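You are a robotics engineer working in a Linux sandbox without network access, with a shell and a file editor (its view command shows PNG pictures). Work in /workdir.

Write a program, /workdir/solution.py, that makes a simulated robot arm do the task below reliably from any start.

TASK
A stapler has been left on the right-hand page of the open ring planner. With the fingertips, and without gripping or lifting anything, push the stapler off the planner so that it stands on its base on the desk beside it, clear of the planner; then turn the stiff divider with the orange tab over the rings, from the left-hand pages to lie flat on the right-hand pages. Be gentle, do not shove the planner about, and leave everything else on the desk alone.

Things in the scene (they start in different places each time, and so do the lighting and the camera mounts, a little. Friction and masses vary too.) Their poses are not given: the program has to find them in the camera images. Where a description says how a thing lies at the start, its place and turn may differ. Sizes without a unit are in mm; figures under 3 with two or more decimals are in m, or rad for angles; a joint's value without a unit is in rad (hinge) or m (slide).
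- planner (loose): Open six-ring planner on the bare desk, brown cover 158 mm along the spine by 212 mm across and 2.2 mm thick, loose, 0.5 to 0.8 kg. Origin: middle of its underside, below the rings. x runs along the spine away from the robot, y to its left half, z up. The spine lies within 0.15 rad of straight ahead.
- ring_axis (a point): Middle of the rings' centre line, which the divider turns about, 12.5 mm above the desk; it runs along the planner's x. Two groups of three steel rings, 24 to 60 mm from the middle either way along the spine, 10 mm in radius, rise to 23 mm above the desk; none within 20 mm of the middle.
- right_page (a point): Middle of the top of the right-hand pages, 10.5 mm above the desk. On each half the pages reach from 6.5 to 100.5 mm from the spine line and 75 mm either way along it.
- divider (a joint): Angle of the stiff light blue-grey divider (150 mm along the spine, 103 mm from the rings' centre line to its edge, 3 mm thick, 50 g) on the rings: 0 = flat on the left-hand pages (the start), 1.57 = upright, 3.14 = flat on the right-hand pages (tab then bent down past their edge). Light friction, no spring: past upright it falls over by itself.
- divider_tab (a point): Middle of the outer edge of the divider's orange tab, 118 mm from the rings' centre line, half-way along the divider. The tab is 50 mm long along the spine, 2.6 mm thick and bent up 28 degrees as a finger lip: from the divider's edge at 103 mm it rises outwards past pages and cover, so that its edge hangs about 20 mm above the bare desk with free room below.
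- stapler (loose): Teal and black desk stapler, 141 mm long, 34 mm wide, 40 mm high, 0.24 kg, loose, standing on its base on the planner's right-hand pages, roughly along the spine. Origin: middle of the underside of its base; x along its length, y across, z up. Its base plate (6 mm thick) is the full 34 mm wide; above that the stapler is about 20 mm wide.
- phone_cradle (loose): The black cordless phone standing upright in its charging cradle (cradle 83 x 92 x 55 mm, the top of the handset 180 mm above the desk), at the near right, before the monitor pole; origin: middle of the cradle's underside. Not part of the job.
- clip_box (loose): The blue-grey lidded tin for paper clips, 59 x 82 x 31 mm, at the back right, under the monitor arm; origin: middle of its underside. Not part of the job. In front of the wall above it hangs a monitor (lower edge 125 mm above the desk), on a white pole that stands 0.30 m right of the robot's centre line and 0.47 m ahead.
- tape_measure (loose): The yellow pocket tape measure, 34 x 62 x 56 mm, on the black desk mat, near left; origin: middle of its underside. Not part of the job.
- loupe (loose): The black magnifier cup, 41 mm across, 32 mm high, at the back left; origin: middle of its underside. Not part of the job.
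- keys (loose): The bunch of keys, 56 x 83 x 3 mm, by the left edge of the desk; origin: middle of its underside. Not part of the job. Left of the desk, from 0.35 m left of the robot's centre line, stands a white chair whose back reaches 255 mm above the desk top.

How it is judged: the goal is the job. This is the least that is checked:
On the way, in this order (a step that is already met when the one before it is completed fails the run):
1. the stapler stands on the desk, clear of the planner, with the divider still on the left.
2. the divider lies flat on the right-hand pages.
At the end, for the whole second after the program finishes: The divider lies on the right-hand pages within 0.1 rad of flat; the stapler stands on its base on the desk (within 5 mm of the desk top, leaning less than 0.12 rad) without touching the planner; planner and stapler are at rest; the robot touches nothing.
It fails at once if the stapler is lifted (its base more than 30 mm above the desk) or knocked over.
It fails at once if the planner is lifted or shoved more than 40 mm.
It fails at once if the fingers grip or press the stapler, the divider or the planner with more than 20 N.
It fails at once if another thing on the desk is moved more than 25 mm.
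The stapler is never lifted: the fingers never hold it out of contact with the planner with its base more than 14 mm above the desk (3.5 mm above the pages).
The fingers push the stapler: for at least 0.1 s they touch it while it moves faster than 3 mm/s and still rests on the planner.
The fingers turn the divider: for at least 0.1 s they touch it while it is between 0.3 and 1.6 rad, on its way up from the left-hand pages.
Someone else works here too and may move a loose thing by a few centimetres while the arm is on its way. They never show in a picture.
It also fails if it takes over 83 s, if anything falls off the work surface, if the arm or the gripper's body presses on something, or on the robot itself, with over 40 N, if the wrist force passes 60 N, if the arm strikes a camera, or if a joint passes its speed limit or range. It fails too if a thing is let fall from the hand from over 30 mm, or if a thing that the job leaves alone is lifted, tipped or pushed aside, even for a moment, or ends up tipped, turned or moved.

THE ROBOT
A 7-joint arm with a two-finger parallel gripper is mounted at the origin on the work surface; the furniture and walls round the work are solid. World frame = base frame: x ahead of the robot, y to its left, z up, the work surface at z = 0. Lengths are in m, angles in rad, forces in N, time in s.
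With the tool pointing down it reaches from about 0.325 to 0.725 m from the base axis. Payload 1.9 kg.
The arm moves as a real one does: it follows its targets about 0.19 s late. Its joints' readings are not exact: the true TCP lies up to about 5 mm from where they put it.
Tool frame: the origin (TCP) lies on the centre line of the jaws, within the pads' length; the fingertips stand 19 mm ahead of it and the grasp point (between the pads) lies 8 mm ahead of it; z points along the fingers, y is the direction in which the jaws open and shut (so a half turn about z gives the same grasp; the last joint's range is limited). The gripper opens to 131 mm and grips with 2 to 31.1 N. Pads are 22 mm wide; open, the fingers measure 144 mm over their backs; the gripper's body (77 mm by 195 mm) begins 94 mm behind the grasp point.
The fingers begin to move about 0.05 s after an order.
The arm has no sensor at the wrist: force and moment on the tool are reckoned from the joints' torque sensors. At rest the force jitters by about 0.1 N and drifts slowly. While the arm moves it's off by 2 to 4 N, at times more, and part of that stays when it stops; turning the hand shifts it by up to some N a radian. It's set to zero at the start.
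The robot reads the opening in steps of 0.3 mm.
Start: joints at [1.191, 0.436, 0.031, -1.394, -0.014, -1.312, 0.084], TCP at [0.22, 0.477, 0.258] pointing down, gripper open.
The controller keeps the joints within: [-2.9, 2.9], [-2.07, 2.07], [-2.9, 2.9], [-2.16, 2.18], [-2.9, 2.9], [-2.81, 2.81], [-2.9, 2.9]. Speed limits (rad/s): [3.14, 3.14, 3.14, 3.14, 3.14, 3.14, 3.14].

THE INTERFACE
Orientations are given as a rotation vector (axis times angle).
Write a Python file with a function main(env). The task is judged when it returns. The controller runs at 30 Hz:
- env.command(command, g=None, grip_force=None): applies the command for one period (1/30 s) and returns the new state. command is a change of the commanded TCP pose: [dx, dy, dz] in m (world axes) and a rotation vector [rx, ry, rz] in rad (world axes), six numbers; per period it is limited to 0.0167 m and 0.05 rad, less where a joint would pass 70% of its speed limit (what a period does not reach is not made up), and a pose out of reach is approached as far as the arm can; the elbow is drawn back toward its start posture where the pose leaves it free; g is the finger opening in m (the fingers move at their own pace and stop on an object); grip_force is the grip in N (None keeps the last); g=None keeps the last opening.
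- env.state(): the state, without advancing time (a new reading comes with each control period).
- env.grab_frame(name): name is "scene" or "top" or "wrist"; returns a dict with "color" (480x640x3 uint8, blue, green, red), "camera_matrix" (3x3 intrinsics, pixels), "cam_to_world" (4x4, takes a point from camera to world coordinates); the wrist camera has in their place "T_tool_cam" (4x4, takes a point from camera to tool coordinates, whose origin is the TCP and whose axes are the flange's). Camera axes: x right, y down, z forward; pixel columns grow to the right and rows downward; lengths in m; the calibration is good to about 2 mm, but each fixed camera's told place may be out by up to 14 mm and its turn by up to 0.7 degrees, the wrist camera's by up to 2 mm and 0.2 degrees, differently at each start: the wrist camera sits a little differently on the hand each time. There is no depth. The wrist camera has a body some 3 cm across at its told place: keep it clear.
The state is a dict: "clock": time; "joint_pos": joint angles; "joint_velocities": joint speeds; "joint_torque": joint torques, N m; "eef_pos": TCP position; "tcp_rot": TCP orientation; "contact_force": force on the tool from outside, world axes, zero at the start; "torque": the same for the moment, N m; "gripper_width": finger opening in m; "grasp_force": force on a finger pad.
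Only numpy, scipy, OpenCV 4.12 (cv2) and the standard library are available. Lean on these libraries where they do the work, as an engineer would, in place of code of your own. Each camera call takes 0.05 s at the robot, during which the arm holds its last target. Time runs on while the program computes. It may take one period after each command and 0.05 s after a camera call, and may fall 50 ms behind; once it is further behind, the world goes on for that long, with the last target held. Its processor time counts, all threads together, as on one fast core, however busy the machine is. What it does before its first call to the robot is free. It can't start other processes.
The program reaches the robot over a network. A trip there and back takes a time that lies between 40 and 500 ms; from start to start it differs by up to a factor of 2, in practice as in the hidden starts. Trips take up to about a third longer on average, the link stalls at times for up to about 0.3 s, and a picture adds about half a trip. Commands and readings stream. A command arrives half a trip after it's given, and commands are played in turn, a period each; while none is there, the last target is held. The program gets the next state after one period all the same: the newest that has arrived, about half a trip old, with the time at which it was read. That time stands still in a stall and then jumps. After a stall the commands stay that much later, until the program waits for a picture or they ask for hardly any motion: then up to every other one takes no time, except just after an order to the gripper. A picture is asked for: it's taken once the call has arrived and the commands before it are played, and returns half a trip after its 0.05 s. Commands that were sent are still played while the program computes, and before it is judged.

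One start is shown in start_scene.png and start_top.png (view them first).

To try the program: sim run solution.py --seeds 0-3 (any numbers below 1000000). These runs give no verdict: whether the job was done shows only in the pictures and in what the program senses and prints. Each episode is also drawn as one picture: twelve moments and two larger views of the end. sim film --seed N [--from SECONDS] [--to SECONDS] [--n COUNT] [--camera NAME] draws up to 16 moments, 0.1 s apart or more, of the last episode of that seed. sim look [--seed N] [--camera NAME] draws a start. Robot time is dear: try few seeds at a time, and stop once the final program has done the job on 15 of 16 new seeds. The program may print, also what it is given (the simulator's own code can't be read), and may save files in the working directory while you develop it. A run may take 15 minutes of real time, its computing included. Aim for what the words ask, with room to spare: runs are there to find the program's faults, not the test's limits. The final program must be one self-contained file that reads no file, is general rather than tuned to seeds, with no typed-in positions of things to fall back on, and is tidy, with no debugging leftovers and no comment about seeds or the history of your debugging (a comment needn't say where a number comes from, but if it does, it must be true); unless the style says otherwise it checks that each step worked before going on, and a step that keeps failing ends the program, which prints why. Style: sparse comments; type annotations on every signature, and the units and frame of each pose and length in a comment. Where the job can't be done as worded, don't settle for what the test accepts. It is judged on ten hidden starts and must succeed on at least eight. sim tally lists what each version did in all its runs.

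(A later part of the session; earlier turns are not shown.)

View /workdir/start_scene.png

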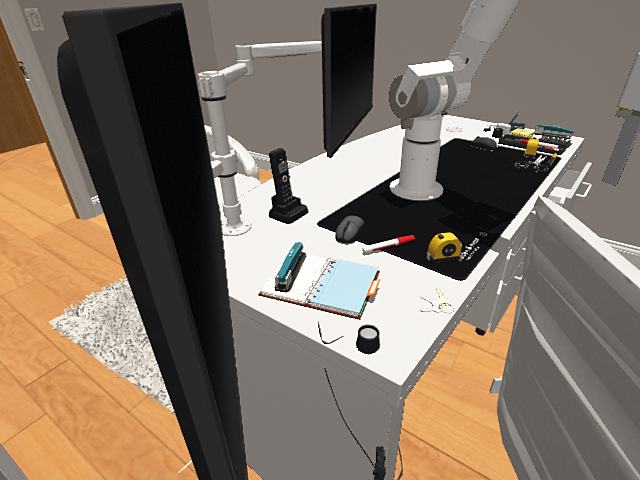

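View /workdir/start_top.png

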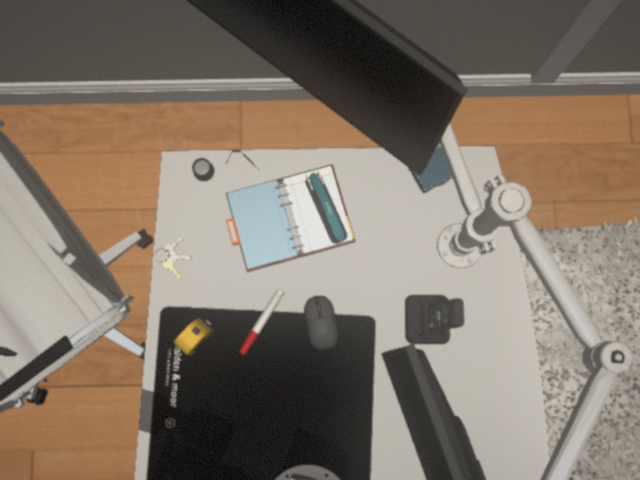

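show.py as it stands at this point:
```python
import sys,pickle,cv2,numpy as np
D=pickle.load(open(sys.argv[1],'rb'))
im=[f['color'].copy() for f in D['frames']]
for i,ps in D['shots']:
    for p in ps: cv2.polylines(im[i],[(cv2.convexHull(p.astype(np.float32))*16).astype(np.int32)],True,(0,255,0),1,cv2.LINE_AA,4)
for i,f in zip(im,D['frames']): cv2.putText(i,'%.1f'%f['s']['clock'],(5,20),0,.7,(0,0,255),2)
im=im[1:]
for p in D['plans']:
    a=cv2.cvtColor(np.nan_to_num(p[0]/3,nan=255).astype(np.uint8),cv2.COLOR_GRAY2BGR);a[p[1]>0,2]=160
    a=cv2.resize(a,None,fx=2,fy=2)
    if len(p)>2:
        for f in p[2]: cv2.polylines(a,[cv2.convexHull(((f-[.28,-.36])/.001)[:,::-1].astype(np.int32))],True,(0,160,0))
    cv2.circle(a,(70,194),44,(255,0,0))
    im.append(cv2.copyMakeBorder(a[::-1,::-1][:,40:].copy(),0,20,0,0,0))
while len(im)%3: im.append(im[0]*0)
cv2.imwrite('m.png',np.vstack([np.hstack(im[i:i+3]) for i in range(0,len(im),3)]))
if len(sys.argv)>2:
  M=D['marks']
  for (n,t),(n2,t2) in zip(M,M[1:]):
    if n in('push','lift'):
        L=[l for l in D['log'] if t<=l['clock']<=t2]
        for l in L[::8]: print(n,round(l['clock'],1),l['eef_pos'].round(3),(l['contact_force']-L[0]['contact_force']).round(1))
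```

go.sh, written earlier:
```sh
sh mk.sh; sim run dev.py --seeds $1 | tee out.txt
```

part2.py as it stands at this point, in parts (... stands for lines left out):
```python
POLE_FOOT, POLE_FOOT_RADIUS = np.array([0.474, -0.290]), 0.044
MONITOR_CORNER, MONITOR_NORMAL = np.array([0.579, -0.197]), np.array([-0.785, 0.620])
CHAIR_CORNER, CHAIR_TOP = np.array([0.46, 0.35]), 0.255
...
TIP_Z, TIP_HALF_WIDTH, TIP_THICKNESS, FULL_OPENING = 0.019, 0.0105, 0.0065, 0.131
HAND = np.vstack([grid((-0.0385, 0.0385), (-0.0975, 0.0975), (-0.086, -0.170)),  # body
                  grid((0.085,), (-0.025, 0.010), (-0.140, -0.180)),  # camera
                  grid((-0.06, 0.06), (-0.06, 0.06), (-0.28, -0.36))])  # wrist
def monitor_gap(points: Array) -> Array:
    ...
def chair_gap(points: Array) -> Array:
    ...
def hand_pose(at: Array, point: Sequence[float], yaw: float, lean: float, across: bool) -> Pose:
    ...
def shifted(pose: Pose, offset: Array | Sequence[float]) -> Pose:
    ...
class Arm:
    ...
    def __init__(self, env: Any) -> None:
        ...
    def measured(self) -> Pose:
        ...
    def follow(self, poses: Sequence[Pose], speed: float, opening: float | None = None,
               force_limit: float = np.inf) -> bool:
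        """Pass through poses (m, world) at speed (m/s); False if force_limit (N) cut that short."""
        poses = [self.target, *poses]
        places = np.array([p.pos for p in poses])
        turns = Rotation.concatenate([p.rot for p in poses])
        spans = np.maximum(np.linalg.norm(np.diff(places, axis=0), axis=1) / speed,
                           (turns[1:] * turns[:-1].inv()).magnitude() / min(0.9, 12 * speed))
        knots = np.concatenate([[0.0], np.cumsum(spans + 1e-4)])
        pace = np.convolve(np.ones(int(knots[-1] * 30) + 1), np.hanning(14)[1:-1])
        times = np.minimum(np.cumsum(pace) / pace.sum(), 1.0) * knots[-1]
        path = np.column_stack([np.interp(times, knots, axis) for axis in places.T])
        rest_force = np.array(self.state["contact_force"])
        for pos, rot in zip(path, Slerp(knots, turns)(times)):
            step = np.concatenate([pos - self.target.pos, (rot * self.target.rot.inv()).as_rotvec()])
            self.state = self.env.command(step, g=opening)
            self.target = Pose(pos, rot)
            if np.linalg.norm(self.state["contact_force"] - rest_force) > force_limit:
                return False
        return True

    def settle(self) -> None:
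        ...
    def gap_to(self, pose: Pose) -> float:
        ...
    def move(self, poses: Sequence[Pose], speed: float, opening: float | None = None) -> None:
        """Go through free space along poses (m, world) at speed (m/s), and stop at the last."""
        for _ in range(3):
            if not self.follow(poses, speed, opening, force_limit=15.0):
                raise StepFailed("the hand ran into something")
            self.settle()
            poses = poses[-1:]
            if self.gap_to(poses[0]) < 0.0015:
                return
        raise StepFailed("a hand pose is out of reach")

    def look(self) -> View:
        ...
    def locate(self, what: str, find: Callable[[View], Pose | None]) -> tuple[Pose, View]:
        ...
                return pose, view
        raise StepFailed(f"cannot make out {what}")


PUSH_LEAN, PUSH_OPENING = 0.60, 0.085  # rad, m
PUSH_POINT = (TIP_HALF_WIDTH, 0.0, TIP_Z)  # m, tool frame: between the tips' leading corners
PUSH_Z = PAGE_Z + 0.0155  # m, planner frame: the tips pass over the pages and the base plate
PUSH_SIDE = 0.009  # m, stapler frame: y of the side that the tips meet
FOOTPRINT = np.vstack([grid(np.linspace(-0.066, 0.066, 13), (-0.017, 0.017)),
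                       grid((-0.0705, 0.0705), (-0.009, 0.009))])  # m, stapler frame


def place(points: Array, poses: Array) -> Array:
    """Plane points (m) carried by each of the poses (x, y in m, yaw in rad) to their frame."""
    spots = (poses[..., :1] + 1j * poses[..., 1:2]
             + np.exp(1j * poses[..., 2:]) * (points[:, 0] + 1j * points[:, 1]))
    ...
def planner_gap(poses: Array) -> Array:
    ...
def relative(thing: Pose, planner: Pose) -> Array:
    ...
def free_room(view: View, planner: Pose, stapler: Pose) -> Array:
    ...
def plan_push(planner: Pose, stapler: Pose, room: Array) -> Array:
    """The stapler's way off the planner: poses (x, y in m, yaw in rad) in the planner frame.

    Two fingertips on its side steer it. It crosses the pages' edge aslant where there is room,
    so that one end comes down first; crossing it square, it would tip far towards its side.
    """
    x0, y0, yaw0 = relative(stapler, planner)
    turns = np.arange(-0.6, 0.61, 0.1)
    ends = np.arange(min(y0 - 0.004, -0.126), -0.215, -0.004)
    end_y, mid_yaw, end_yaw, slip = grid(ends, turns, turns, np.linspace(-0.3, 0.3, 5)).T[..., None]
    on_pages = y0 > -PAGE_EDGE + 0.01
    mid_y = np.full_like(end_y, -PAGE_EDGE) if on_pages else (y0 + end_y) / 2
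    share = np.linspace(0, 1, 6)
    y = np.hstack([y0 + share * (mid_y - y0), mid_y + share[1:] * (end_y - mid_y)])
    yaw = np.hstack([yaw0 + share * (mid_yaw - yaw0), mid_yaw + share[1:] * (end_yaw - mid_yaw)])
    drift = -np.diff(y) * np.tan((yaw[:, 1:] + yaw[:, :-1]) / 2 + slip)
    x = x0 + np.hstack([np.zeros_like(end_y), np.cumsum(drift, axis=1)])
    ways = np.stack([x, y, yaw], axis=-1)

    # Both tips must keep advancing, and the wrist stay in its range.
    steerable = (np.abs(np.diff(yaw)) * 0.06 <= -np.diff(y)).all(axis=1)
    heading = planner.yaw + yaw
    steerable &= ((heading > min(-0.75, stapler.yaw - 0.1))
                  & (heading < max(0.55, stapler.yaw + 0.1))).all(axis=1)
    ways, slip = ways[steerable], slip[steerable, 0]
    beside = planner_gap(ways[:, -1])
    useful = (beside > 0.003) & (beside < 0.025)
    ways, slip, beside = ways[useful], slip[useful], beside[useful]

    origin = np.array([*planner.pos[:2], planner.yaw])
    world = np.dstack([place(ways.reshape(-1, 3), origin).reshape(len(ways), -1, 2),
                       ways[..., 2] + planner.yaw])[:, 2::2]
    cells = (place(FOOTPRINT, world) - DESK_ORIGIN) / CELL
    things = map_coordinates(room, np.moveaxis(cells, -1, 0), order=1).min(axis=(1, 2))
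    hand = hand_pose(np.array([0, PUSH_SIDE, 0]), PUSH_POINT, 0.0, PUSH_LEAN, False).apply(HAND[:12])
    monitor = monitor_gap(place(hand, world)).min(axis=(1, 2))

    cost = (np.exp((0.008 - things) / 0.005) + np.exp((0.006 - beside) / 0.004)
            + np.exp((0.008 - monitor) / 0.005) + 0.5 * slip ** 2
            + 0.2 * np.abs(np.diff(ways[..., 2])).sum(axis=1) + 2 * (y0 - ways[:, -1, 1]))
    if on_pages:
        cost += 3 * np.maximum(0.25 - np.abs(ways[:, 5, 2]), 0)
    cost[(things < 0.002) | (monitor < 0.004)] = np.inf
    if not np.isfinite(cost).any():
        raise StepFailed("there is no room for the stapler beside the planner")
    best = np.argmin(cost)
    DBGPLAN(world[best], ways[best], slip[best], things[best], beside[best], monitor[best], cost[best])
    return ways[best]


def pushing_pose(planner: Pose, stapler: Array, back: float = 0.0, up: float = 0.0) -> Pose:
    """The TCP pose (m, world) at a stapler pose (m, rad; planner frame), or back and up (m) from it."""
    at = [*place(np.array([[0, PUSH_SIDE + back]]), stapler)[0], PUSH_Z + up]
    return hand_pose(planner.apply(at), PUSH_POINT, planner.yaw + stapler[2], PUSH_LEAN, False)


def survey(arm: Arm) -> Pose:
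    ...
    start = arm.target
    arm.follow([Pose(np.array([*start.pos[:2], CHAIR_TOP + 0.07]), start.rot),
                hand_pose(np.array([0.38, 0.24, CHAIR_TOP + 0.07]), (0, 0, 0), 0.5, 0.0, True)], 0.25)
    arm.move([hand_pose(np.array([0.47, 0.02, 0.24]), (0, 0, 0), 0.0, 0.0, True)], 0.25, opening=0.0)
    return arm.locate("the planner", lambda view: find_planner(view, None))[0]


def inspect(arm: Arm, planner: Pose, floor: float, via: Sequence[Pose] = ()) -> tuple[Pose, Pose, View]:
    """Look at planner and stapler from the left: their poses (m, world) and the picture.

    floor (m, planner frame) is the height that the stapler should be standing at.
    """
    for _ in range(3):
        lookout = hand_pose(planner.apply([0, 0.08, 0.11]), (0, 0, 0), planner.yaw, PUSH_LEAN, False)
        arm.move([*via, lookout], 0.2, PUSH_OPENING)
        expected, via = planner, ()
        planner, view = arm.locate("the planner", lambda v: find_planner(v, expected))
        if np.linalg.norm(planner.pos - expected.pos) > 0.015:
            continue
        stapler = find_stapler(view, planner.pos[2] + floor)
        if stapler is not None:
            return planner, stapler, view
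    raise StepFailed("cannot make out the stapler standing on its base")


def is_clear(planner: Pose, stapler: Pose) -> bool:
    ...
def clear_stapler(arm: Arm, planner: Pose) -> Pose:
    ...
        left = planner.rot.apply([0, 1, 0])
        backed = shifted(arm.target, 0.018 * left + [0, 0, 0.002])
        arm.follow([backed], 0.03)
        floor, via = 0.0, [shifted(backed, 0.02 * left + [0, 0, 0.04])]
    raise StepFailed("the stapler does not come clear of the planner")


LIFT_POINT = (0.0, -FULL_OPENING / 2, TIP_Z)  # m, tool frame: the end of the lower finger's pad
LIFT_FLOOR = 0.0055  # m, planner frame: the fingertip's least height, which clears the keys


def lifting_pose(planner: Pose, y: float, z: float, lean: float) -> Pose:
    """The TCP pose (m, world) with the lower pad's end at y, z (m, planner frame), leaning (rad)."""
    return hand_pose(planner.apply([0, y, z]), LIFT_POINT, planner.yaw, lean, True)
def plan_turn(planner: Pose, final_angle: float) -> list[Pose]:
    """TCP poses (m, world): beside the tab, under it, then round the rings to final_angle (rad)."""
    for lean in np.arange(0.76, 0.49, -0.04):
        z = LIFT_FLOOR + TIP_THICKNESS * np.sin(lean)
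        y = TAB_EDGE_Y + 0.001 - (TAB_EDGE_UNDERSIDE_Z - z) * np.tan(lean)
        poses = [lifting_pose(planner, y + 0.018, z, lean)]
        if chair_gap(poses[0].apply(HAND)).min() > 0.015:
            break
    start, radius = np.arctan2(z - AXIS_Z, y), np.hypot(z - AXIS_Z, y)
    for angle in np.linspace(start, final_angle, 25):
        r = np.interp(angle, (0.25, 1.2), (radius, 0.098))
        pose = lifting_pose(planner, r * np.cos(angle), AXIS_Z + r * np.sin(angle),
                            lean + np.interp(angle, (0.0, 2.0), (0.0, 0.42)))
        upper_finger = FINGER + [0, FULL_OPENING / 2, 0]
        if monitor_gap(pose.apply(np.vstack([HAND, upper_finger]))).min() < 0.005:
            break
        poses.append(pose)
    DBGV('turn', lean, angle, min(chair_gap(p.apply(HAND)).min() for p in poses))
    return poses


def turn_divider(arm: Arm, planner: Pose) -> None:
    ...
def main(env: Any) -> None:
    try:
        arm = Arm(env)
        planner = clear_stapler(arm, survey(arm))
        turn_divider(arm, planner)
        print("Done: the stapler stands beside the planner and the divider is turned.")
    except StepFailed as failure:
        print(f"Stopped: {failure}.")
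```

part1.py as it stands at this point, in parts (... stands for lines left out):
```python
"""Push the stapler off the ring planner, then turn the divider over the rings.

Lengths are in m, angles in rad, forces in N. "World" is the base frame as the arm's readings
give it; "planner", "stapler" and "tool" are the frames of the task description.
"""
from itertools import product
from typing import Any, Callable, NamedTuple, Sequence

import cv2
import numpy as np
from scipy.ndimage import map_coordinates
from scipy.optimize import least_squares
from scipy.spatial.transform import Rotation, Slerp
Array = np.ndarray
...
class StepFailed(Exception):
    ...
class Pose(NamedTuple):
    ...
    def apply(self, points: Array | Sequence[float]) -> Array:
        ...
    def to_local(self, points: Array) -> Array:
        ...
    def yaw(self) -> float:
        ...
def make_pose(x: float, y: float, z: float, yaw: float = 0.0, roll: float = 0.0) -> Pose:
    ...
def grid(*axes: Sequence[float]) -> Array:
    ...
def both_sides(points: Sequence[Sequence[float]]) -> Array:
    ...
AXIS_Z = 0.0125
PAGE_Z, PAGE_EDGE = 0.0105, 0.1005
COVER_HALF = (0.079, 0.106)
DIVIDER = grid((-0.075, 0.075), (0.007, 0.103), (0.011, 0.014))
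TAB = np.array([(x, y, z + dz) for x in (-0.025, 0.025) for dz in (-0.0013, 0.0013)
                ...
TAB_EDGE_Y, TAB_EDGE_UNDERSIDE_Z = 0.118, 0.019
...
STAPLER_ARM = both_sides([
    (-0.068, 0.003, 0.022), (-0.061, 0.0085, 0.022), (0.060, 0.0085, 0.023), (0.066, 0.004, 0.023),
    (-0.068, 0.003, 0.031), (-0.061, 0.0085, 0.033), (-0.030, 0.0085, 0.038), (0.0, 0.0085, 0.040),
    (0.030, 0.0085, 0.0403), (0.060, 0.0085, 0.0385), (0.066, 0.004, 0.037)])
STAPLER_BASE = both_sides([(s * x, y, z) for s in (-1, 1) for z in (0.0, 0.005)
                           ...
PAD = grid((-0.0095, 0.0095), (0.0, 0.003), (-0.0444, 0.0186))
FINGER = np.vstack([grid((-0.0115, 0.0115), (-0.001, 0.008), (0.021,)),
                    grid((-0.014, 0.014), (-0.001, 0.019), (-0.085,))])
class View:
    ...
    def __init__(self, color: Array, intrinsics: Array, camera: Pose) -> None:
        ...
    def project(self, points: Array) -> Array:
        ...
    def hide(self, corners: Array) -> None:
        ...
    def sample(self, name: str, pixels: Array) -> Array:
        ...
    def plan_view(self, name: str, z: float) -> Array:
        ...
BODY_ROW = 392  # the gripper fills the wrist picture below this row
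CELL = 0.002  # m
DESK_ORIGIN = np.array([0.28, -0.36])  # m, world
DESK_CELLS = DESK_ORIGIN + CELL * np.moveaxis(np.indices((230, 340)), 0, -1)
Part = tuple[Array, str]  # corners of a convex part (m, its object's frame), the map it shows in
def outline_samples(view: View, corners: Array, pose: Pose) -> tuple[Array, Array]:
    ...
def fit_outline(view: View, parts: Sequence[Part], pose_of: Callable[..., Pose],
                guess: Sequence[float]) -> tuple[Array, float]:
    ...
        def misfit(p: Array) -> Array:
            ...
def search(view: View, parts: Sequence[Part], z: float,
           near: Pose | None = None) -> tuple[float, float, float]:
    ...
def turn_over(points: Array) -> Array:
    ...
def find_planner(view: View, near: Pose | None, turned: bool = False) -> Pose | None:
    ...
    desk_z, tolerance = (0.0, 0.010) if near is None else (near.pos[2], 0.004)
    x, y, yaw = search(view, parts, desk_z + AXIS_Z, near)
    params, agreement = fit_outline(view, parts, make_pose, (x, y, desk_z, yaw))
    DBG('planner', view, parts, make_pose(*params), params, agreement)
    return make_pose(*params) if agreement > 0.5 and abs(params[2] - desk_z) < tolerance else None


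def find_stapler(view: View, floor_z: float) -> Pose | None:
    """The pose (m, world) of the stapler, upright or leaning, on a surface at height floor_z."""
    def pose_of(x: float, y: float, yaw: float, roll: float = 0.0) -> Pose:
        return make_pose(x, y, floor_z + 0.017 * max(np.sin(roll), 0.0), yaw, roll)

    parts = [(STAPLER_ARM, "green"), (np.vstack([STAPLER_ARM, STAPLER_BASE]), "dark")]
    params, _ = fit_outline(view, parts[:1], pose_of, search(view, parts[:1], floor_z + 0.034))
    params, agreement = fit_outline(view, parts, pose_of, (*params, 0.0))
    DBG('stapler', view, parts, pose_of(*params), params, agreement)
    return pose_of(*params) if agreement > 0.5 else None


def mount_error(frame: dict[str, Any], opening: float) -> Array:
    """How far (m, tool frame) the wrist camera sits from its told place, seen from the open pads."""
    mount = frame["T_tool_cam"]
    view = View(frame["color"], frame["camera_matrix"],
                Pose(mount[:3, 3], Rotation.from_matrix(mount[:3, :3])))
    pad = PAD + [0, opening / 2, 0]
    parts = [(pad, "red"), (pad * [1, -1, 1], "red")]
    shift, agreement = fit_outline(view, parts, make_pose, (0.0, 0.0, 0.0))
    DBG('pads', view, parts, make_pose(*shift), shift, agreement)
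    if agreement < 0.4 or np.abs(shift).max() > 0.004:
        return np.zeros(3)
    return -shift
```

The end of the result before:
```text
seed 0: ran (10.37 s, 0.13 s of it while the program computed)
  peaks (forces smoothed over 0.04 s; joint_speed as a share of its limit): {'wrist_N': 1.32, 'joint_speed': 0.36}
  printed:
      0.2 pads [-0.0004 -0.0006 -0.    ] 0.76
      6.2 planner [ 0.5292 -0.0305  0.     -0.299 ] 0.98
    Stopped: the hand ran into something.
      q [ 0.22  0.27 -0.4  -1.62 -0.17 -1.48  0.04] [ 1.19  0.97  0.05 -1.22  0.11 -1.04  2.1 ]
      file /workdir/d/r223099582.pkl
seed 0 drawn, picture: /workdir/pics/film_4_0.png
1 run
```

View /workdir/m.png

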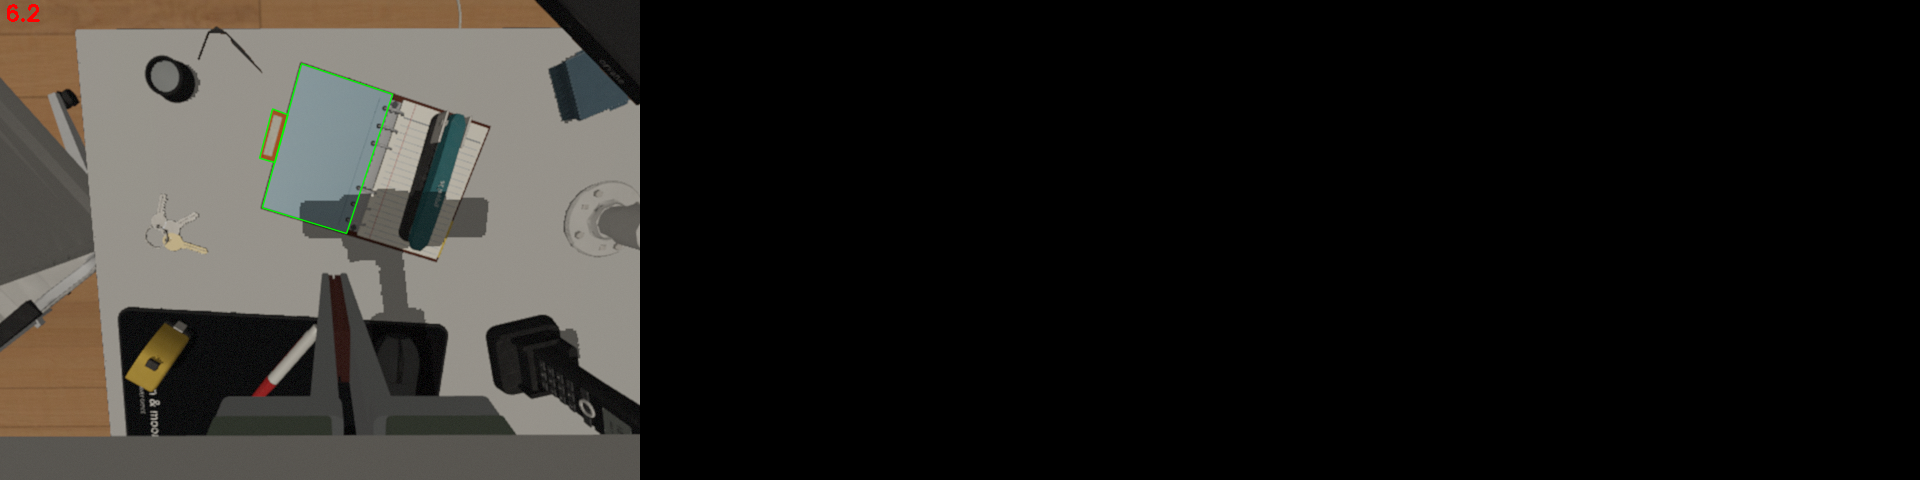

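```bash
cd /workdir; python3 -c "
import pickle,numpy as np
np.set_printoptions(suppress=True,linewidth=200,precision=3)
D=pickle.load(open('d/r223099582.pkl','rb'))
for l in D['log'][::8]+D['log'][-8:]: print(round(l['clock'],2),l['eef_pos'],l['contact_force'].round(1),l['joint_velocities'].round(2))"
```

```text
0.24 [0.218 0.475 0.251] [-0.8 -0.7 -0.5] [-0.    0.01  0.   -0.    0.    0.   -0.  ]
0.51 [0.218 0.475 0.25 ] [-1.1 -1.4 -1.3] [-0.   -0.   -0.    0.01  0.   -0.02 -0.  ]
0.77 [0.219 0.476 0.274] [-1.3  1.3  0.3] [-0.03 -0.1   0.05  0.36 -0.02 -0.43  0.01]
1.03 [0.224 0.47  0.322] [-1.4  1.7  0.6] [-0.16 -0.18 -0.14 -0.04  0.05 -0.16  0.05]
1.29 [0.258 0.423 0.331] [-0.6 -0.8 -0.1] [-0.25 -0.19 -0.24 -0.27  0.07  0.09  0.05]
1.57 [0.296 0.368 0.332] [ 0.6  0.2 -0.9] [-0.3  -0.12 -0.23 -0.18  0.05  0.07  0.01]
1.84 [0.334 0.313 0.332] [ 1.5 -0.9 -0.8] [-0.36 -0.05 -0.2  -0.08  0.05  0.04 -0.01]
2.11 [0.369 0.262 0.333] [ 4.5 -1.3 -1.5] [-0.31 -0.   -0.11  0.    0.03  0.01 -0.02]
2.37 [0.381 0.244 0.332] [ 3.8 -3.1 -2.1] [-0.09 -0.    0.03 -0.02  0.    0.01  0.01]
2.63 [0.391 0.222 0.323] [ 5.6 -2.5 -0.2] [-0.3   0.   -0.13 -0.19  0.03  0.18 -0.04]
2.9 [0.413 0.169 0.304] [ 5.6 -3.3 -0.4] [-0.4   0.08 -0.14 -0.15  0.06  0.22 -0.09]
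3.17 [0.436 0.113 0.282] [ 6.5 -3.4 -0.8] [-0.45  0.15 -0.1  -0.06  0.08  0.2  -0.09]
3.43 [0.458 0.057 0.26 ] [ 4.8 -5.  -1.3] [-0.46  0.2  -0.04  0.01  0.07  0.15 -0.06]
3.69 [0.47  0.025 0.248] [ 5.4 -5.5 -0.8] [-0.13  0.01  0.08  0.01  0.    0.04  0.01]
3.98 [0.472 0.023 0.247] [ 5.5 -5.9 -0.1] [-0.06 -0.02  0.08 -0.02 -0.04  0.01  0.03]
4.23 [0.472 0.022 0.247] [ 6.2 -4.9 -0.1] [-0.05 -0.02  0.07 -0.02 -0.04  0.01  0.03]
4.5 [0.472 0.022 0.247] [ 6.1 -5.2 -0.6] [-0.05 -0.02  0.07 -0.01 -0.03  0.    0.02]
4.77 [0.472 0.022 0.247] [ 5.7 -5.3 -0.7] [-0.04 -0.02  0.06 -0.02 -0.03  0.    0.02]
5.03 [0.472 0.022 0.247] [ 5.7 -5.3 -0.7] [-0.04 -0.02  0.06 -0.02 -0.02  0.    0.02]
5.3 [0.472 0.022 0.246] [ 6.7 -4.9 -1. ] [-0.05  0.01  0.05 -0.02 -0.01  0.    0.  ]
5.58 [0.47  0.02  0.241] [ 6.5 -5.8 -0.8] [-0.04  0.    0.05 -0.01 -0.01  0.   -0.  ]
5.83 [0.47 0.02 0.24] [ 6.1 -5.  -0.9] [-0.03 -0.01  0.04 -0.01 -0.02  0.    0.01]
6.52 [0.47 0.02 0.24] [ 6.8 -5.1 -1.1] [-0. -0.  0. -0.  0.  0. -0.]
6.78 [0.47 0.02 0.24] [ 5.3 -5.3 -0.7] [ 0.03  0.   -0.01 -0.03 -0.06  0.07  0.2 ]
7.05 [0.476 0.022 0.231] [ 5.4 -7.2  0.7] [ 0.31  0.1  -0.16 -0.1  -0.2   0.27  0.95]
7.32 [0.486 0.025 0.216] [ 6.1 -9.3  0.6] [ 0.36  0.19 -0.21 -0.04 -0.23  0.22  1.12]
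7.58 [0.495 0.029 0.199] [  6.9 -10.8  -0.2] [ 0.33  0.27 -0.21  0.06 -0.19  0.1   1.11]
7.85 [0.506 0.032 0.183] [  6.2 -12.5   1.8] [ 0.25  0.34 -0.19  0.16 -0.12 -0.02  1.05]
8.12 [0.516 0.036 0.166] [  3.4 -14.7   2.3] [ 0.16  0.38 -0.13  0.26 -0.05 -0.16  0.97]
8.39 [0.526 0.04  0.149] [  1.3 -14.3   2.8] [ 0.06  0.4  -0.07  0.36  0.   -0.27  0.9 ]
8.66 [0.537 0.043 0.132] [ -0.5 -16.1   3.3] [-0.03  0.4  -0.01  0.44  0.03 -0.36  0.85]
8.92 [0.546 0.046 0.117] [ -1.5 -16.2   5.1] [-0.1   0.36  0.05  0.46  0.03 -0.39  0.75]
8.68 [0.538 0.044 0.131] [ -0.2 -15.5   2.8] [-0.03  0.4  -0.    0.45  0.03 -0.37  0.85]
8.72 [0.539 0.044 0.129] [  1.1 -16.3   3.6] [-0.05  0.39  0.    0.46  0.04 -0.38  0.84]
8.75 [0.54  0.045 0.127] [  0.5 -14.7   2.9] [-0.06  0.4   0.    0.47  0.04 -0.39  0.84]
8.78 [0.541 0.045 0.125] [ -0.3 -16.    5. ] [-0.07  0.39  0.    0.47  0.03 -0.4   0.84]
8.82 [0.543 0.045 0.122] [ -0.7 -15.4   3.4] [-0.09  0.39  0.01  0.48  0.03 -0.41  0.83]
8.85 [0.544 0.045 0.121] [ -0.9 -15.4   4.6] [-0.09  0.38  0.02  0.49  0.03 -0.41  0.81]
8.88 [0.545 0.045 0.119] [ -1.1 -15.1   3.5] [-0.1   0.37  0.04  0.48  0.03 -0.4   0.79]
8.92 [0.546 0.046 0.117] [ -1.5 -16.2   5.1] [-0.1   0.36  0.05  0.46  0.03 -0.39  0.75]
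```

```bash
cd /workdir; python3 - <<'E'
s=open('part2.py').read()
s=s.replace('''        rest_force = np.array(self.state["contact_force"])
''','''        # The force estimate wanders with the posture, so only its recent change tells of a contact.
        recent = deque([np.array(self.state["contact_force"])], maxlen=20)
''')
s=s.replace('''            if np.linalg.norm(self.state["contact_force"] - rest_force) > force_limit:''','''            recent.append(np.array(self.state["contact_force"]))
            if np.linalg.norm(recent[-1] - recent[0]) > force_limit:''')
s=s.replace("force_limit=15.0","force_limit=20.0")
open('part2.py','w').write(s)
E
sed -i 's/^from itertools/from collections import deque\nfrom itertools/' part1.py
sh go.sh 0; python3 show.py $(grep -o '/workdir/d/r.*pkl' out.txt|tail -1) f
```

View /workdir/m.png

```text
seed 0: ran (62.87 s, 1.18 s of it while the program computed)
  peaks (forces smoothed over 0.04 s; joint_speed as a share of its limit): {'wrist_N': 11.32, 'joint_speed': 0.36}
  printed:
      0.2 pads [-0.0004 -0.0006 -0.    ] 0.76
      6.2 planner [ 0.5292 -0.0305  0.     -0.299 ] 0.98
      10.1 planner [ 0.5293 -0.0311 -0.0017 -0.301 ] 0.75
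      10.1 stapler [ 0.5144 -0.0921 -0.2305 -0.1214] 0.86
      10.1 clear [ 0.0039 -0.0626  0.0705] -0.0611 -0.1214
      plan [ 0.004 -0.063  0.071] [-0.  -0.1  0.3] [-0.   -0.17  0.3 ] slip,things,beside,mon,cost [-0.3    0.036  0.025  0.033  0.326]
      12.7 stapler [ 0.5133 -0.0902 -0.23   -0.0599] 0.8
      14.4 push
      21.1 pushed
      24.9 planner [ 0.5296 -0.0308 -0.0016 -0.301 ] 0.74
      24.9 stapler [ 0.4801 -0.1933 -0.0325 -0.1931] 0.81
      24.9 clear [ 0.0009 -0.1699  0.2685] 0.0259 -0.1931
      24.9 turn 0.76 0.0 0.1214
      28.6 planner [ 0.5291 -0.0315 -0.0014 -0.3022] 0.73
      28.6 turn 0.76 2.0 0.1221
      30.4 lift
    The divider resists.
      35.2 lifted
      37.8 planner [ 0.47   -0.066  -0.0014 -0.0622] 0.0
      38.0 planner [ 0.484  -0.068  -0.0014 -0.0622] 0.0
      38.0 turn 0.76 0.0 0.1221
      40.2 planner [ 0.5289 -0.0316 -0.0015 -0.3028] 0.74
      40.2 turn 0.76 2.15 0.1223
      41.8 lift
    The divider resists.
      46.8 lifted
      49.4 planner [ 0.484  -0.068  -0.0015 -0.0628] 0.0
      49.7 planner [ 0.486  -0.068  -0.0015 -0.0628] 0.0
      49.7 turn 0.76 0.0 0.1223
      52.0 planner [ 0.529  -0.0316 -0.0015 -0.3026] 0.74
      52.0 turn 0.76 2.3 0.1223
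      53.6 lift
    The divider resists.
      58.4 lifted
      61.1 planner [ 0.486  -0.068  -0.0015 -0.0626] 0.0
      61.4 planner [ 0.468  -0.066  -0.0015 -0.0626] 0.0
    Stopped: the divider does not come to lie on the right-hand pages.
      q [ 0.22  0.27 -0.4  -1.84 -0.61 -1.69  0.04] [ 1.19  1.1   0.13 -1.07  0.11 -0.61  2.37]
      file /workdir/d/r223197392.pkl
seed 0 drawn, picture: /workdir/pics/film_5_0.png
1 run
push 14.4 [ 0.523 -0.056  0.033] [0. 0. 0.]
push 14.7 [ 0.523 -0.056  0.034] [-0.2 -0.2 -1. ]
push 14.9 [ 0.523 -0.056  0.034] [ 0.3  0.2 -1. ]
push 15.2 [ 0.522 -0.059  0.034] [-0.9  1.6  1.1]
push 15.5 [ 0.521 -0.064  0.034] [-0.   2.6  0.7]
push 15.8 [ 0.517 -0.07   0.034] [ 2.2  1.7 -0.8]
push 16.0 [ 0.514 -0.074  0.034] [ 1.5  1.9 -0.9]
push 16.3 [ 0.511 -0.078  0.034] [ 0.9  1.7 -1.2]
push 16.6 [ 0.508 -0.083  0.034] [ 2.7  2.8 -1.3]
push 16.8 [ 0.506 -0.086  0.034] [ 2.3  1.7 -2.2]
push 17.1 [ 0.503 -0.091  0.034] [2.  2.7 0.8]
push 17.4 [ 0.501 -0.096  0.034] [ 2.8  1.2 -0.5]
push 17.6 [ 0.499 -0.1    0.034] [ 1.2  1.9 -1.6]
push 17.9 [ 0.498 -0.105  0.034] [2.9 2.6 0.3]
push 18.1 [ 0.495 -0.11   0.034] [ 3.8  2.3 -0.3]
push 18.4 [ 0.493 -0.116  0.034] [2.3 1.  0.2]
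push 18.7 [ 0.492 -0.121  0.034] [1.4 3.3 0.1]
push 18.9 [ 0.491 -0.126  0.034] [ 4.1  1.1 -0.5]
push 19.2 [ 0.489 -0.131  0.034] [3.5 4.1 0.8]
push 19.5 [ 0.488 -0.136  0.034] [ 3.1  3.  -0. ]
push 19.8 [ 0.486 -0.141  0.034] [ 2.7  3.  -0.2]
push 20.0 [ 0.484 -0.146  0.034] [ 2.5  3.5 -0.7]
push 20.3 [ 0.483 -0.151  0.034] [ 2.6  2.1 -0.9]
push 20.6 [ 0.481 -0.156  0.034] [ 4.4  2.  -0.9]
push 20.8 [ 0.48  -0.161  0.034] [2.  2.5 0.8]
push 21.1 [ 0.479 -0.165  0.034] [2.5 2.6 0.1]
lift 30.8 [0.557 0.058 0.067] [0. 0. 0.]
lift 31.1 [0.557 0.058 0.067] [-0.3  0.1  0.2]
lift 31.4 [0.557 0.056 0.067] [-0.7  0.3 -1. ]
lift 31.6 [0.554 0.051 0.067] [-2.   0.1 -0.4]
lift 31.9 [0.552 0.043 0.068] [ 0.3 -0.7 -1.4]
lift 32.2 [0.552 0.041 0.068] [-1.1 -0.1 -0.9]
lift 32.4 [0.551 0.041 0.073] [-0.8 -0.3 -3.8]
lift 32.7 [0.552 0.042 0.086] [-1.3  1.4 -1. ]
lift 33.0 [0.551 0.04  0.099] [-0.4 -0.3 -1.7]
lift 33.2 [0.551 0.037 0.112] [-0.7  0.1 -2.4]
lift 33.5 [0.549 0.032 0.124] [-1.5  0.3 -2.7]
lift 33.8 [0.547 0.025 0.136] [-1.3  1.8 -2.4]
lift 34.0 [0.544 0.017 0.146] [-1.6  0.1 -1.1]
lift 34.3 [0.542 0.009 0.155] [-0.2  3.5  2.2]
lift 34.6 [ 0.539 -0.002  0.165] [-0.8  5.1  7.5]
lift 34.8 [ 0.534 -0.014  0.166] [-1.2 -1.1 -2.4]
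lift 35.1 [ 0.534 -0.016  0.169] [-0.2  0.  -2.4]
lift 41.8 [0.557 0.059 0.068] [0. 0. 0.]
lift 42.4 [0.557 0.058 0.067] [ 0.8 -1.  -0.6]
lift 42.6 [0.556 0.057 0.066] [ 1. -0. -1.]
lift 42.9 [0.555 0.051 0.067] [ 0.7 -0.4 -1.1]
lift 43.2 [0.553 0.044 0.067] [ 1.2 -0.6  0. ]
lift 43.4 [0.552 0.041 0.067] [-0.1  0.5 -0.6]
lift 43.7 [0.551 0.041 0.072] [-0.4 -0.6 -1.2]
lift 43.9 [0.552 0.041 0.08 ] [ 1.1 -1.2 -1.4]
lift 44.2 [0.552 0.041 0.093] [ 0.4 -1.2 -0.7]
lift 44.5 [0.551 0.039 0.105] [ 1.   0.  -1.6]
lift 44.8 [0.55  0.035 0.117] [ 1.2  0.2 -0.4]
lift 45.0 [0.548 0.029 0.129] [ 0.2 -0.8 -1.3]
lift 45.3 [0.546 0.022 0.14 ] [-0.3  1.   0.4]
lift 45.6 [0.543 0.014 0.15 ] [0.3 1.6 2.2]
lift 45.8 [0.54  0.005 0.159] [1.4 4.8 5.9]
lift 46.1 [ 0.537 -0.007  0.169] [-0.1  4.3  9.9]
lift 46.4 [ 0.533 -0.019  0.169] [ 0.6 -1.7  0.2]
lift 46.6 [ 0.532 -0.023  0.171] [ 0.2 -1.2  0.2]
lift 53.9 [0.557 0.058 0.067] [0. 0. 0.]
lift 54.1 [0.557 0.058 0.067] [1.  0.1 0.6]
lift 54.4 [0.556 0.056 0.066] [2.2 2.2 1.2]
lift 54.7 [0.554 0.049 0.067] [ 1.7  1.5 -0.2]
lift 55.0 [0.552 0.043 0.067] [-0.5  1.5 -0.6]
lift 55.2 [0.552 0.041 0.067] [ 1.3  1.  -1.3]
lift 55.5 [0.551 0.041 0.073] [ 0.7  0.3 -1.1]
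lift 55.7 [0.552 0.041 0.086] [ 0.9  0.3 -0.8]
lift 56.0 [0.551 0.04  0.099] [ 1.7  0.8 -0.2]
lift 56.3 [0.55  0.037 0.112] [ 1.7  1.5 -1.2]
lift 56.5 [0.549 0.031 0.124] [1.1 2.4 0.9]
lift 56.8 [0.547 0.025 0.136] [0.4 0.7 0.4]
lift 57.1 [0.544 0.017 0.146] [ 2.2  2.2 -0.2]
lift 57.3 [0.542 0.008 0.156] [2.2 3.6 2.4]
lift 57.6 [ 0.538 -0.002  0.165] [0.4 4.9 7.2]
lift 57.9 [ 0.533 -0.015  0.167] [ 0.7 -0.5 -0.7]
lift 58.1 [ 0.532 -0.02   0.17 ] [-0.   0.7  0.5]
```

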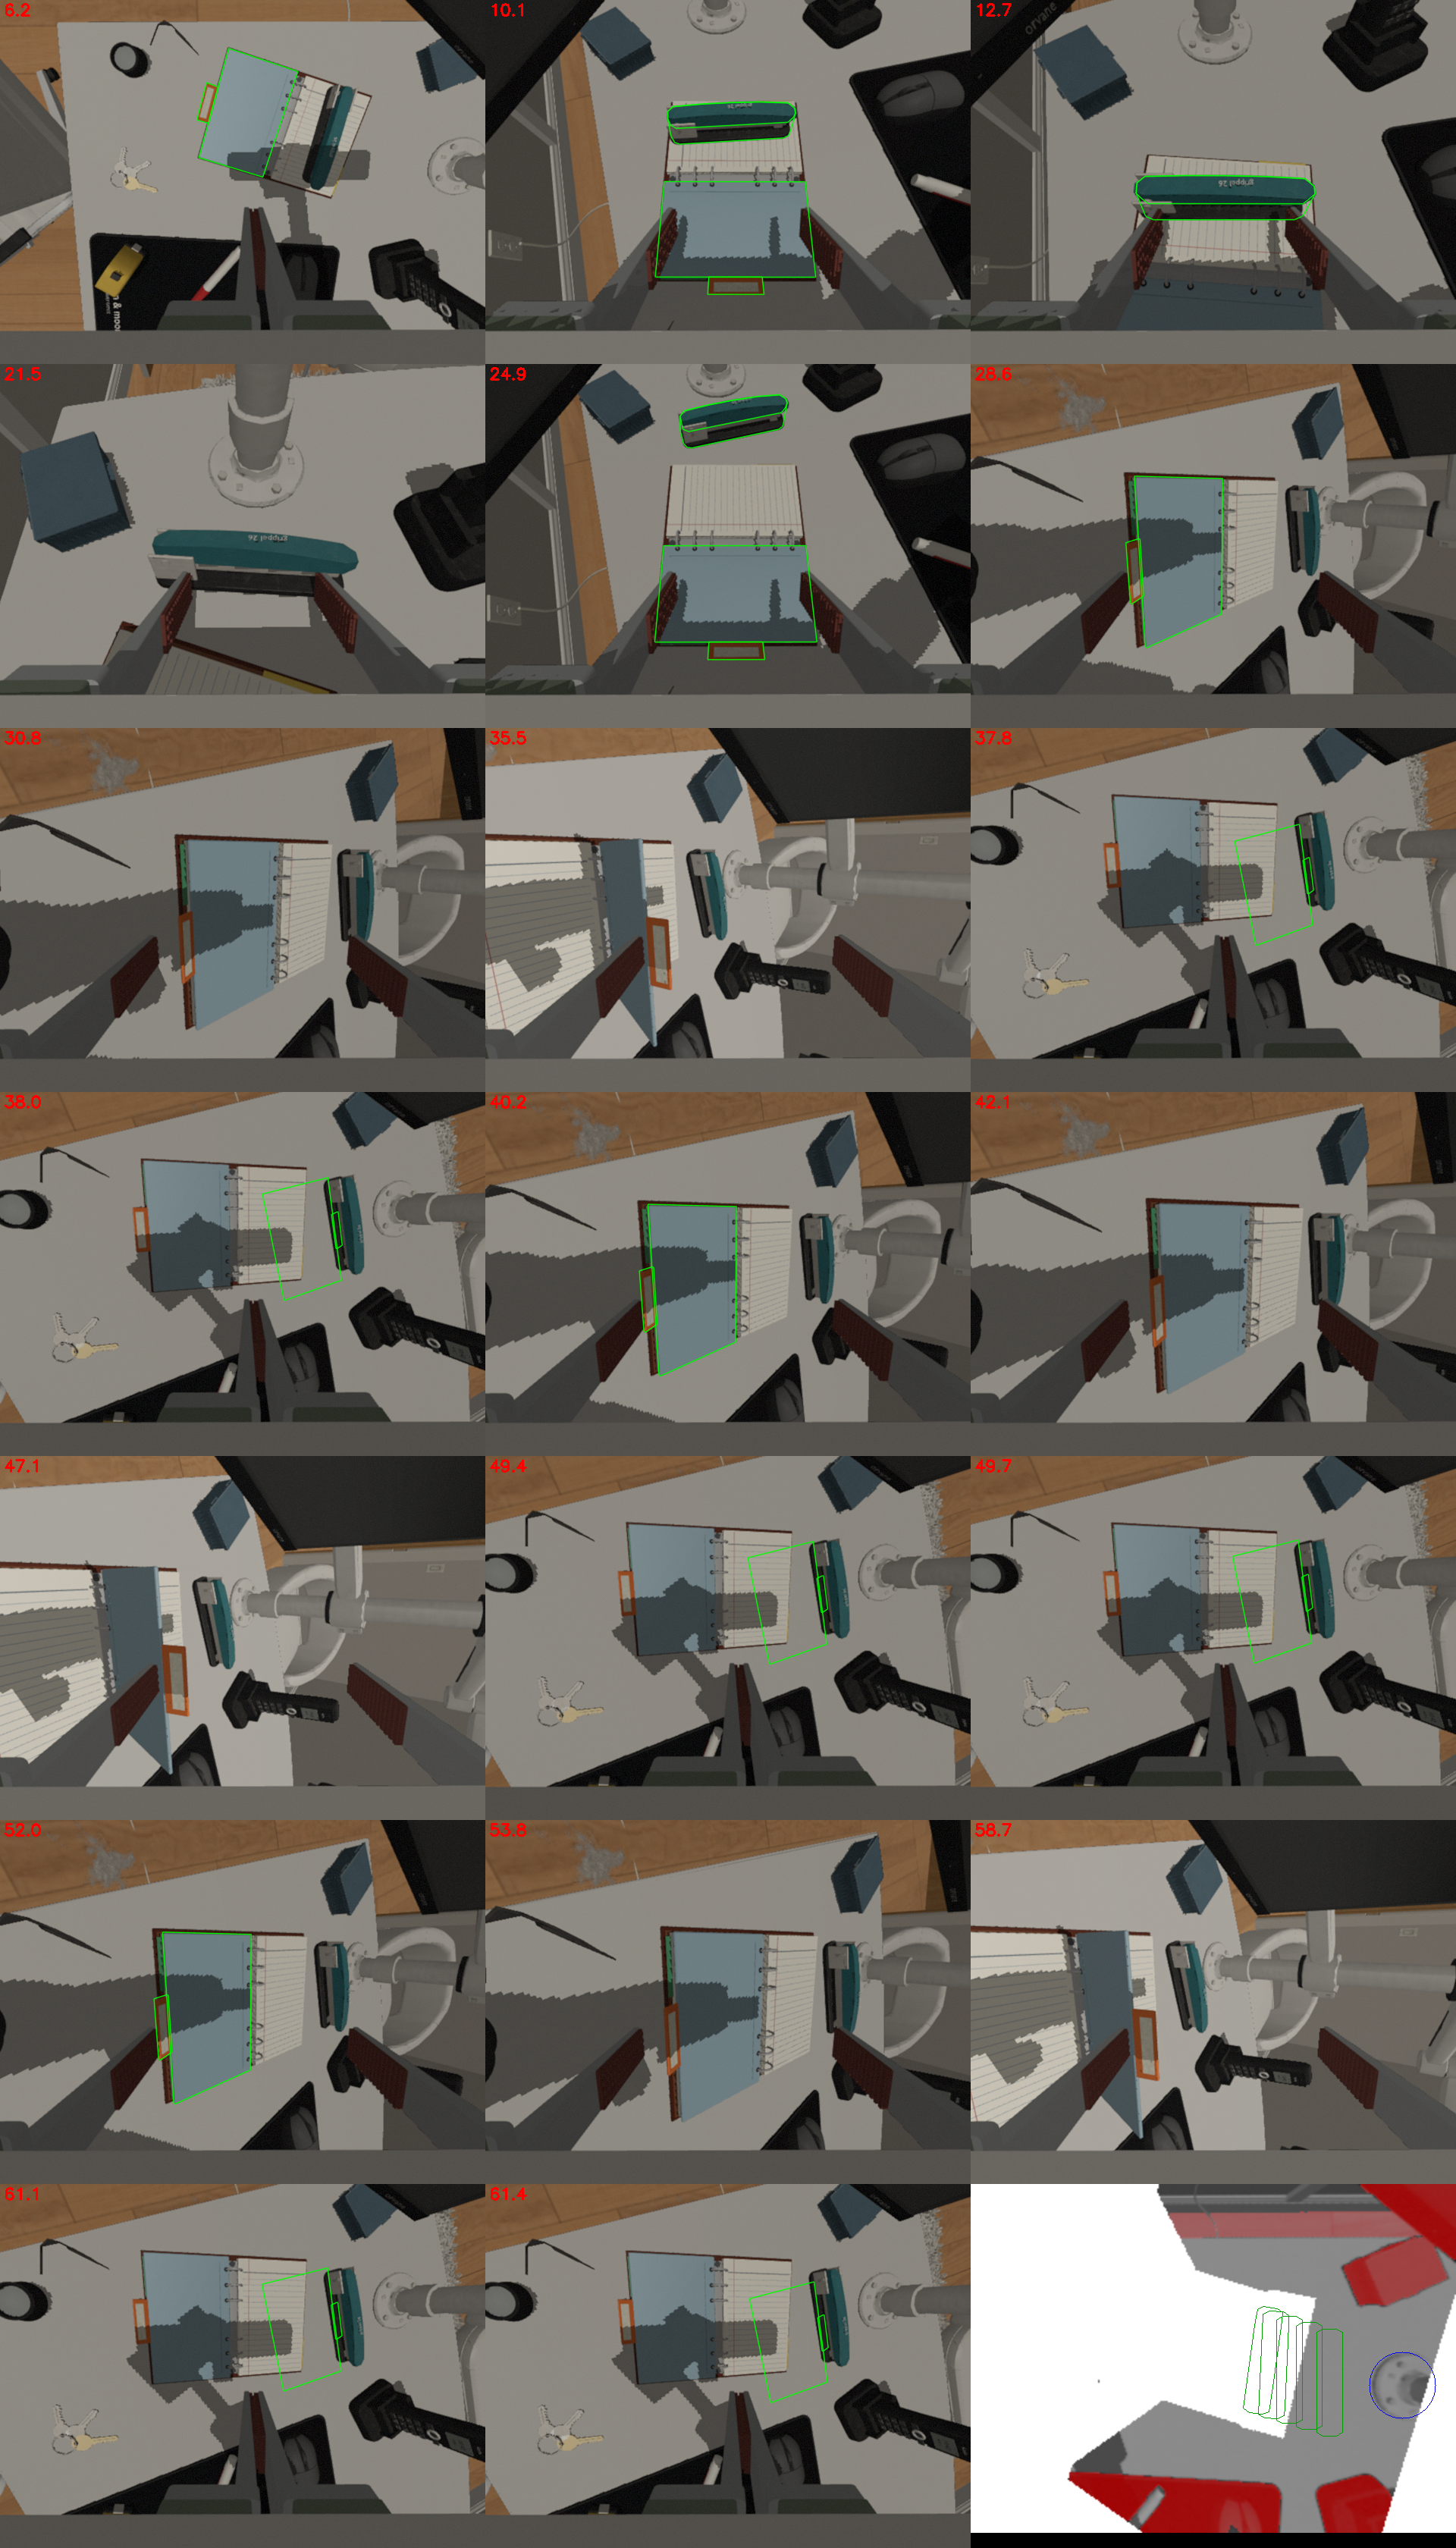

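```bash
cd /workdir; python3 - <<'E'
s=open('part1.py').read()
a=s.index('def find_stapler');b=s.index('def mount_error')
s=s[:a]+'''def find_stapler(view: View, floor_z: float, overhead: bool = False) -> Pose | None:
    """The pose (m, world) of the stapler on a surface at height floor_z (m, world).

    Its roll shows only from overhead; from elsewhere it is taken to be upright.
    """
    def pose_of(x: float, y: float, yaw: float, roll: float = 0.0) -> Pose:
        return make_pose(x, y, floor_z + 0.017 * max(np.sin(roll), 0.0), yaw, roll)

    parts = [(STAPLER_ARM, "green"), (np.vstack([STAPLER_ARM, STAPLER_BASE]), "dark")]
    params, _ = fit_outline(view, parts[:1], pose_of, search(view, parts[:1], floor_z + 0.034))
    params, agreement = fit_outline(view, parts, pose_of, (*params, 0.0) if overhead else params)
    DBG('stapler', view, parts, pose_of(*params), params, agreement)
    return pose_of(*params) if agreement > 0.4 else None


'''+s[b:]
open('part1.py','w').write(s)
s=open('part2.py').read()
s=s.replace("np.linspace(-0.3, 0.3, 5)","np.linspace(-0.45, 0.45, 7)")
s=s.replace('''PUSH_SIDE = 0.009  # m, stapler frame: y of the side that the tips meet
''','''PUSH_SIDE = 0.009  # m, stapler frame: y of the side that the tips meet
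PUSH_SKEW = 0.03  # rad: the far tip meets the hinge's cheek, which stands out from that side
''')
s=s.replace('''    return hand_pose(planner.apply(at), PUSH_POINT, planner.yaw + stapler[2], PUSH_LEAN, False)''','''    yaw = planner.yaw + stapler[2] + PUSH_SKEW
    return hand_pose(planner.apply(at), PUSH_POINT, yaw, PUSH_LEAN, False)''')
a=s.index('def inspect');b=s.index('LIFT_POINT =')
s=s[:a]+'''def inspect(arm: Arm, planner: Pose, floor: float) -> tuple[Pose, Pose, Array]:
    """Look from the left: the poses (m, world) of planner and stapler, and the free room (m).

    floor (m, planner frame) is the height that the stapler should be standing at.
    """
    for _ in range(3):
        lookout = hand_pose(planner.apply([0, 0.08, 0.11]), (0, 0, 0), planner.yaw, PUSH_LEAN, False)
        arm.move([lookout], 0.2, PUSH_OPENING)
        expected = planner
        planner, view = arm.locate("the planner", lambda v: find_planner(v, expected))
        stapler = find_stapler(view, planner.pos[2] + floor)
        if stapler is not None and np.linalg.norm(planner.pos - expected.pos) < 0.015:
            return planner, stapler, free_room(view, planner, stapler)
    raise StepFailed("cannot make out the stapler standing on its base")


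def is_clear(planner: Pose, stapler: Pose) -> bool:
    """Whether the stapler stands upright, off the planner and out of the tab's way (m, world)."""
    roll = stapler.rot.as_euler("ZYX")[2]
    DBGV('clear', relative(stapler, planner), planner_gap(relative(stapler, planner)), roll)
    return planner_gap(relative(stapler, planner)) > 0.0015 and abs(roll) < 0.15


def push(arm: Arm, planner: Pose, way: Array) -> None:
    """Push the stapler along its way (m, rad; planner frame), then draw back and up."""
    arm.move([pushing_pose(planner, way[0], back=0.012, up=0.025),
              pushing_pose(planner, way[0], back=0.009)], 0.06)
    DBGV('push')
    if arm.follow([pushing_pose(planner, pose) for pose in way], 0.02, force_limit=10.0):
        arm.settle()
    else:
        print("The stapler resists.")
    DBGV('pushed')
    left = make_pose(0, 0, 0, planner.yaw + way[-1, 2]).apply([0, 1, 0])
    backed = shifted(arm.target, 0.015 * left + [0, 0, 0.002])
    arm.follow([backed], 0.04)
    arm.move([shifted(backed, 0.01 * left + [0, 0, 0.04])], 0.1)


def clear_stapler(arm: Arm, planner: Pose, floor: float) -> Pose:
    """Get the stapler, now at height floor (m), clear of the planner; the planner's pose (m, world)."""
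    def from_overhead(view: View) -> Pose | None:
        return find_stapler(view, planner.pos[2] + floor, overhead=True)

    for _ in range(4):
        planner, expected, room = inspect(arm, planner, floor)
        arm.move([pushing_pose(planner, relative(expected, planner), back=0.02, up=0.04)], 0.15)
        stapler, _ = arm.locate("the stapler", from_overhead)
        if np.linalg.norm(stapler.pos[:2] - expected.pos[:2]) > (0.006 if floor else 0.02):
            continue
        if not is_clear(planner, stapler):
            push(arm, planner, plan_push(planner, stapler, room))
            floor = 0.0
            stapler, _ = arm.locate("the stapler standing on its base", from_overhead)
        if is_clear(planner, stapler):
            return planner
    raise StepFailed("the stapler does not come clear of the planner")


'''+s[b:]
s=s.replace("r = np.interp(angle, (0.25, 1.2), (radius, 0.098))","r = radius + 0.0005 * (angle - start)  # sliding inwards, the pad would jam on the tab")
s=s.replace("clear_stapler(arm, survey(arm))","clear_stapler(arm, survey(arm), PAGE_Z)")
open('part2.py','w').write(s)
E
sh go.sh 0,37,80 || true
```

```text
seed 0: ran (39.2 s, 0.81 s of it while the program computed)
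  peaks (forces smoothed over 0.04 s; joint_speed as a share of its limit): {'wrist_N': 3.27, 'joint_speed': 0.36}
  printed:
      0.2 pads [-0.0004 -0.0006 -0.    ] 0.76
      6.2 planner [ 0.5292 -0.0305  0.     -0.299 ] 0.98
      10.1 planner [ 0.5293 -0.0311 -0.0017 -0.301 ] 0.75
      10.1 stapler [ 0.5153 -0.0882 -0.2182] 0.63
      12.2 stapler [ 0.5134 -0.0904 -0.2305 -0.0682] 0.8
      12.2 clear [ 0.0024 -0.0614  0.0706] -0.0624 -0.0682
      plan [ 0.002 -0.061  0.071] [-0.002 -0.1    0.3  ] [-0.002 -0.17   0.3  ] slip,things,beside,mon,cost [-0.3    0.036  0.024  0.034  0.328]
      14.2 push
      20.9 pushed
      23.4 stapler [ 0.4775 -0.1895 -0.0002 -0.0592] 0.8
      23.4 clear [-0.0025 -0.1666  0.3008] 0.0207 -0.0592
      23.4 turn 0.76 0.0 0.1214
      26.4 planner [ 0.5291 -0.0315 -0.0014 -0.3021] 0.74
      26.4 turn 0.76 2.0 0.1221
      28.2 lift
      34.9 lifted
      37.8 planner [ 0.5295 -0.0303 -0.0019 -0.3002] 0.88
    Done: the stapler stands beside the planner and the divider is turned.
      q [ 0.22  0.27 -0.4  -1.86 -0.67 -1.7   0.04] [ 1.19  1.08  0.1  -1.08  0.11 -0.57  2.3 ]
      file /workdir/d/r223309306.pkl
seed 37: ran (38.05 s, 0.77 s of it while the program computed)
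  peaks (forces smoothed over 0.04 s; joint_speed as a share of its limit): {'wrist_N': 4.99, 'joint_speed': 0.4}
  printed:
      0.2 pads [ 0.0003 -0.0018  0.0014] 0.76
      6.4 planner [ 0.4531 -0.0628  0.0008  0.0255] 0.96
      9.8 planner [ 0.4511 -0.0625 -0.001   0.0185] 0.85
      9.8 stapler [ 0.4499 -0.1254 -0.0962] 0.65
      12.1 stapler [ 0.4498 -0.1282 -0.1069 -0.0738] 0.82
      12.1 clear [-0.0026 -0.0656 -0.1254] -0.0586 -0.0738
      plan [-0.003 -0.066 -0.125] [-0.005 -0.1   -0.3  ] [-0.002 -0.154  0.1  ] slip,things,beside,mon,cost [0.15  0.014 0.015 0.051 0.676]
      14.1 push
      19.9 pushed
      22.3 stapler [ 0.4492 -0.213   0.1176 -0.0679] 0.83
      22.3 clear [-0.0047 -0.1505  0.0991] 0.0114 -0.0679
      22.3 turn 0.76 0.0 0.0325
      25.5 planner [ 0.4523 -0.0633 -0.0016  0.0231] 0.75
      25.5 turn 0.76 2.0 0.0319
      27.2 lift
      33.6 lifted
      36.6 planner [ 0.4529 -0.0622 -0.0016  0.0229] 0.82
    Done: the stapler stands beside the planner and the divider is turned.
      q [ 0.22  0.27 -0.55 -2.   -0.86 -1.48  0.04] [ 1.19  0.89  0.05 -1.27  0.11 -0.34  2.27]
      file /workdir/d/r223308343.pkl
seed 80: ran (13.04 s, 0.53 s of it while the program computed)
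  peaks (forces smoothed over 0.04 s; joint_speed as a share of its limit): {'wrist_N': 1.32, 'joint_speed': 0.37}
  printed:
      0.2 pads [ 0.0013 -0.0028 -0.0004] 0.74
      6.1 planner [ 0.4985 -0.095   0.     -0.002 ] 0.91
      9.4 planner [ 0.4984 -0.0947 -0.0012 -0.0047] 0.86
      9.4 stapler [ 0.4994 -0.1599  0.0942] 0.6
      11.4 stapler [ 0.4989 -0.1628  0.0823 -0.0717] 0.83
      11.4 clear [ 0.0009 -0.068   0.087 ] -0.0568 -0.0717
    Stopped: there is no room for the stapler beside the planner.
      q [ 0.22  0.27 -0.53 -1.8  -0.43 -1.48  0.04] [ 1.19  0.86  0.05 -1.27  0.11 -0.65  2.07]
      file /workdir/d/r223285841.pkl
seed 0 drawn, picture: /workdir/pics/film_8_0.png
seed 37 drawn, picture: /workdir/pics/film_8_37.png
seed 80 drawn, picture: /workdir/pics/film_8_80.png
3 run
```

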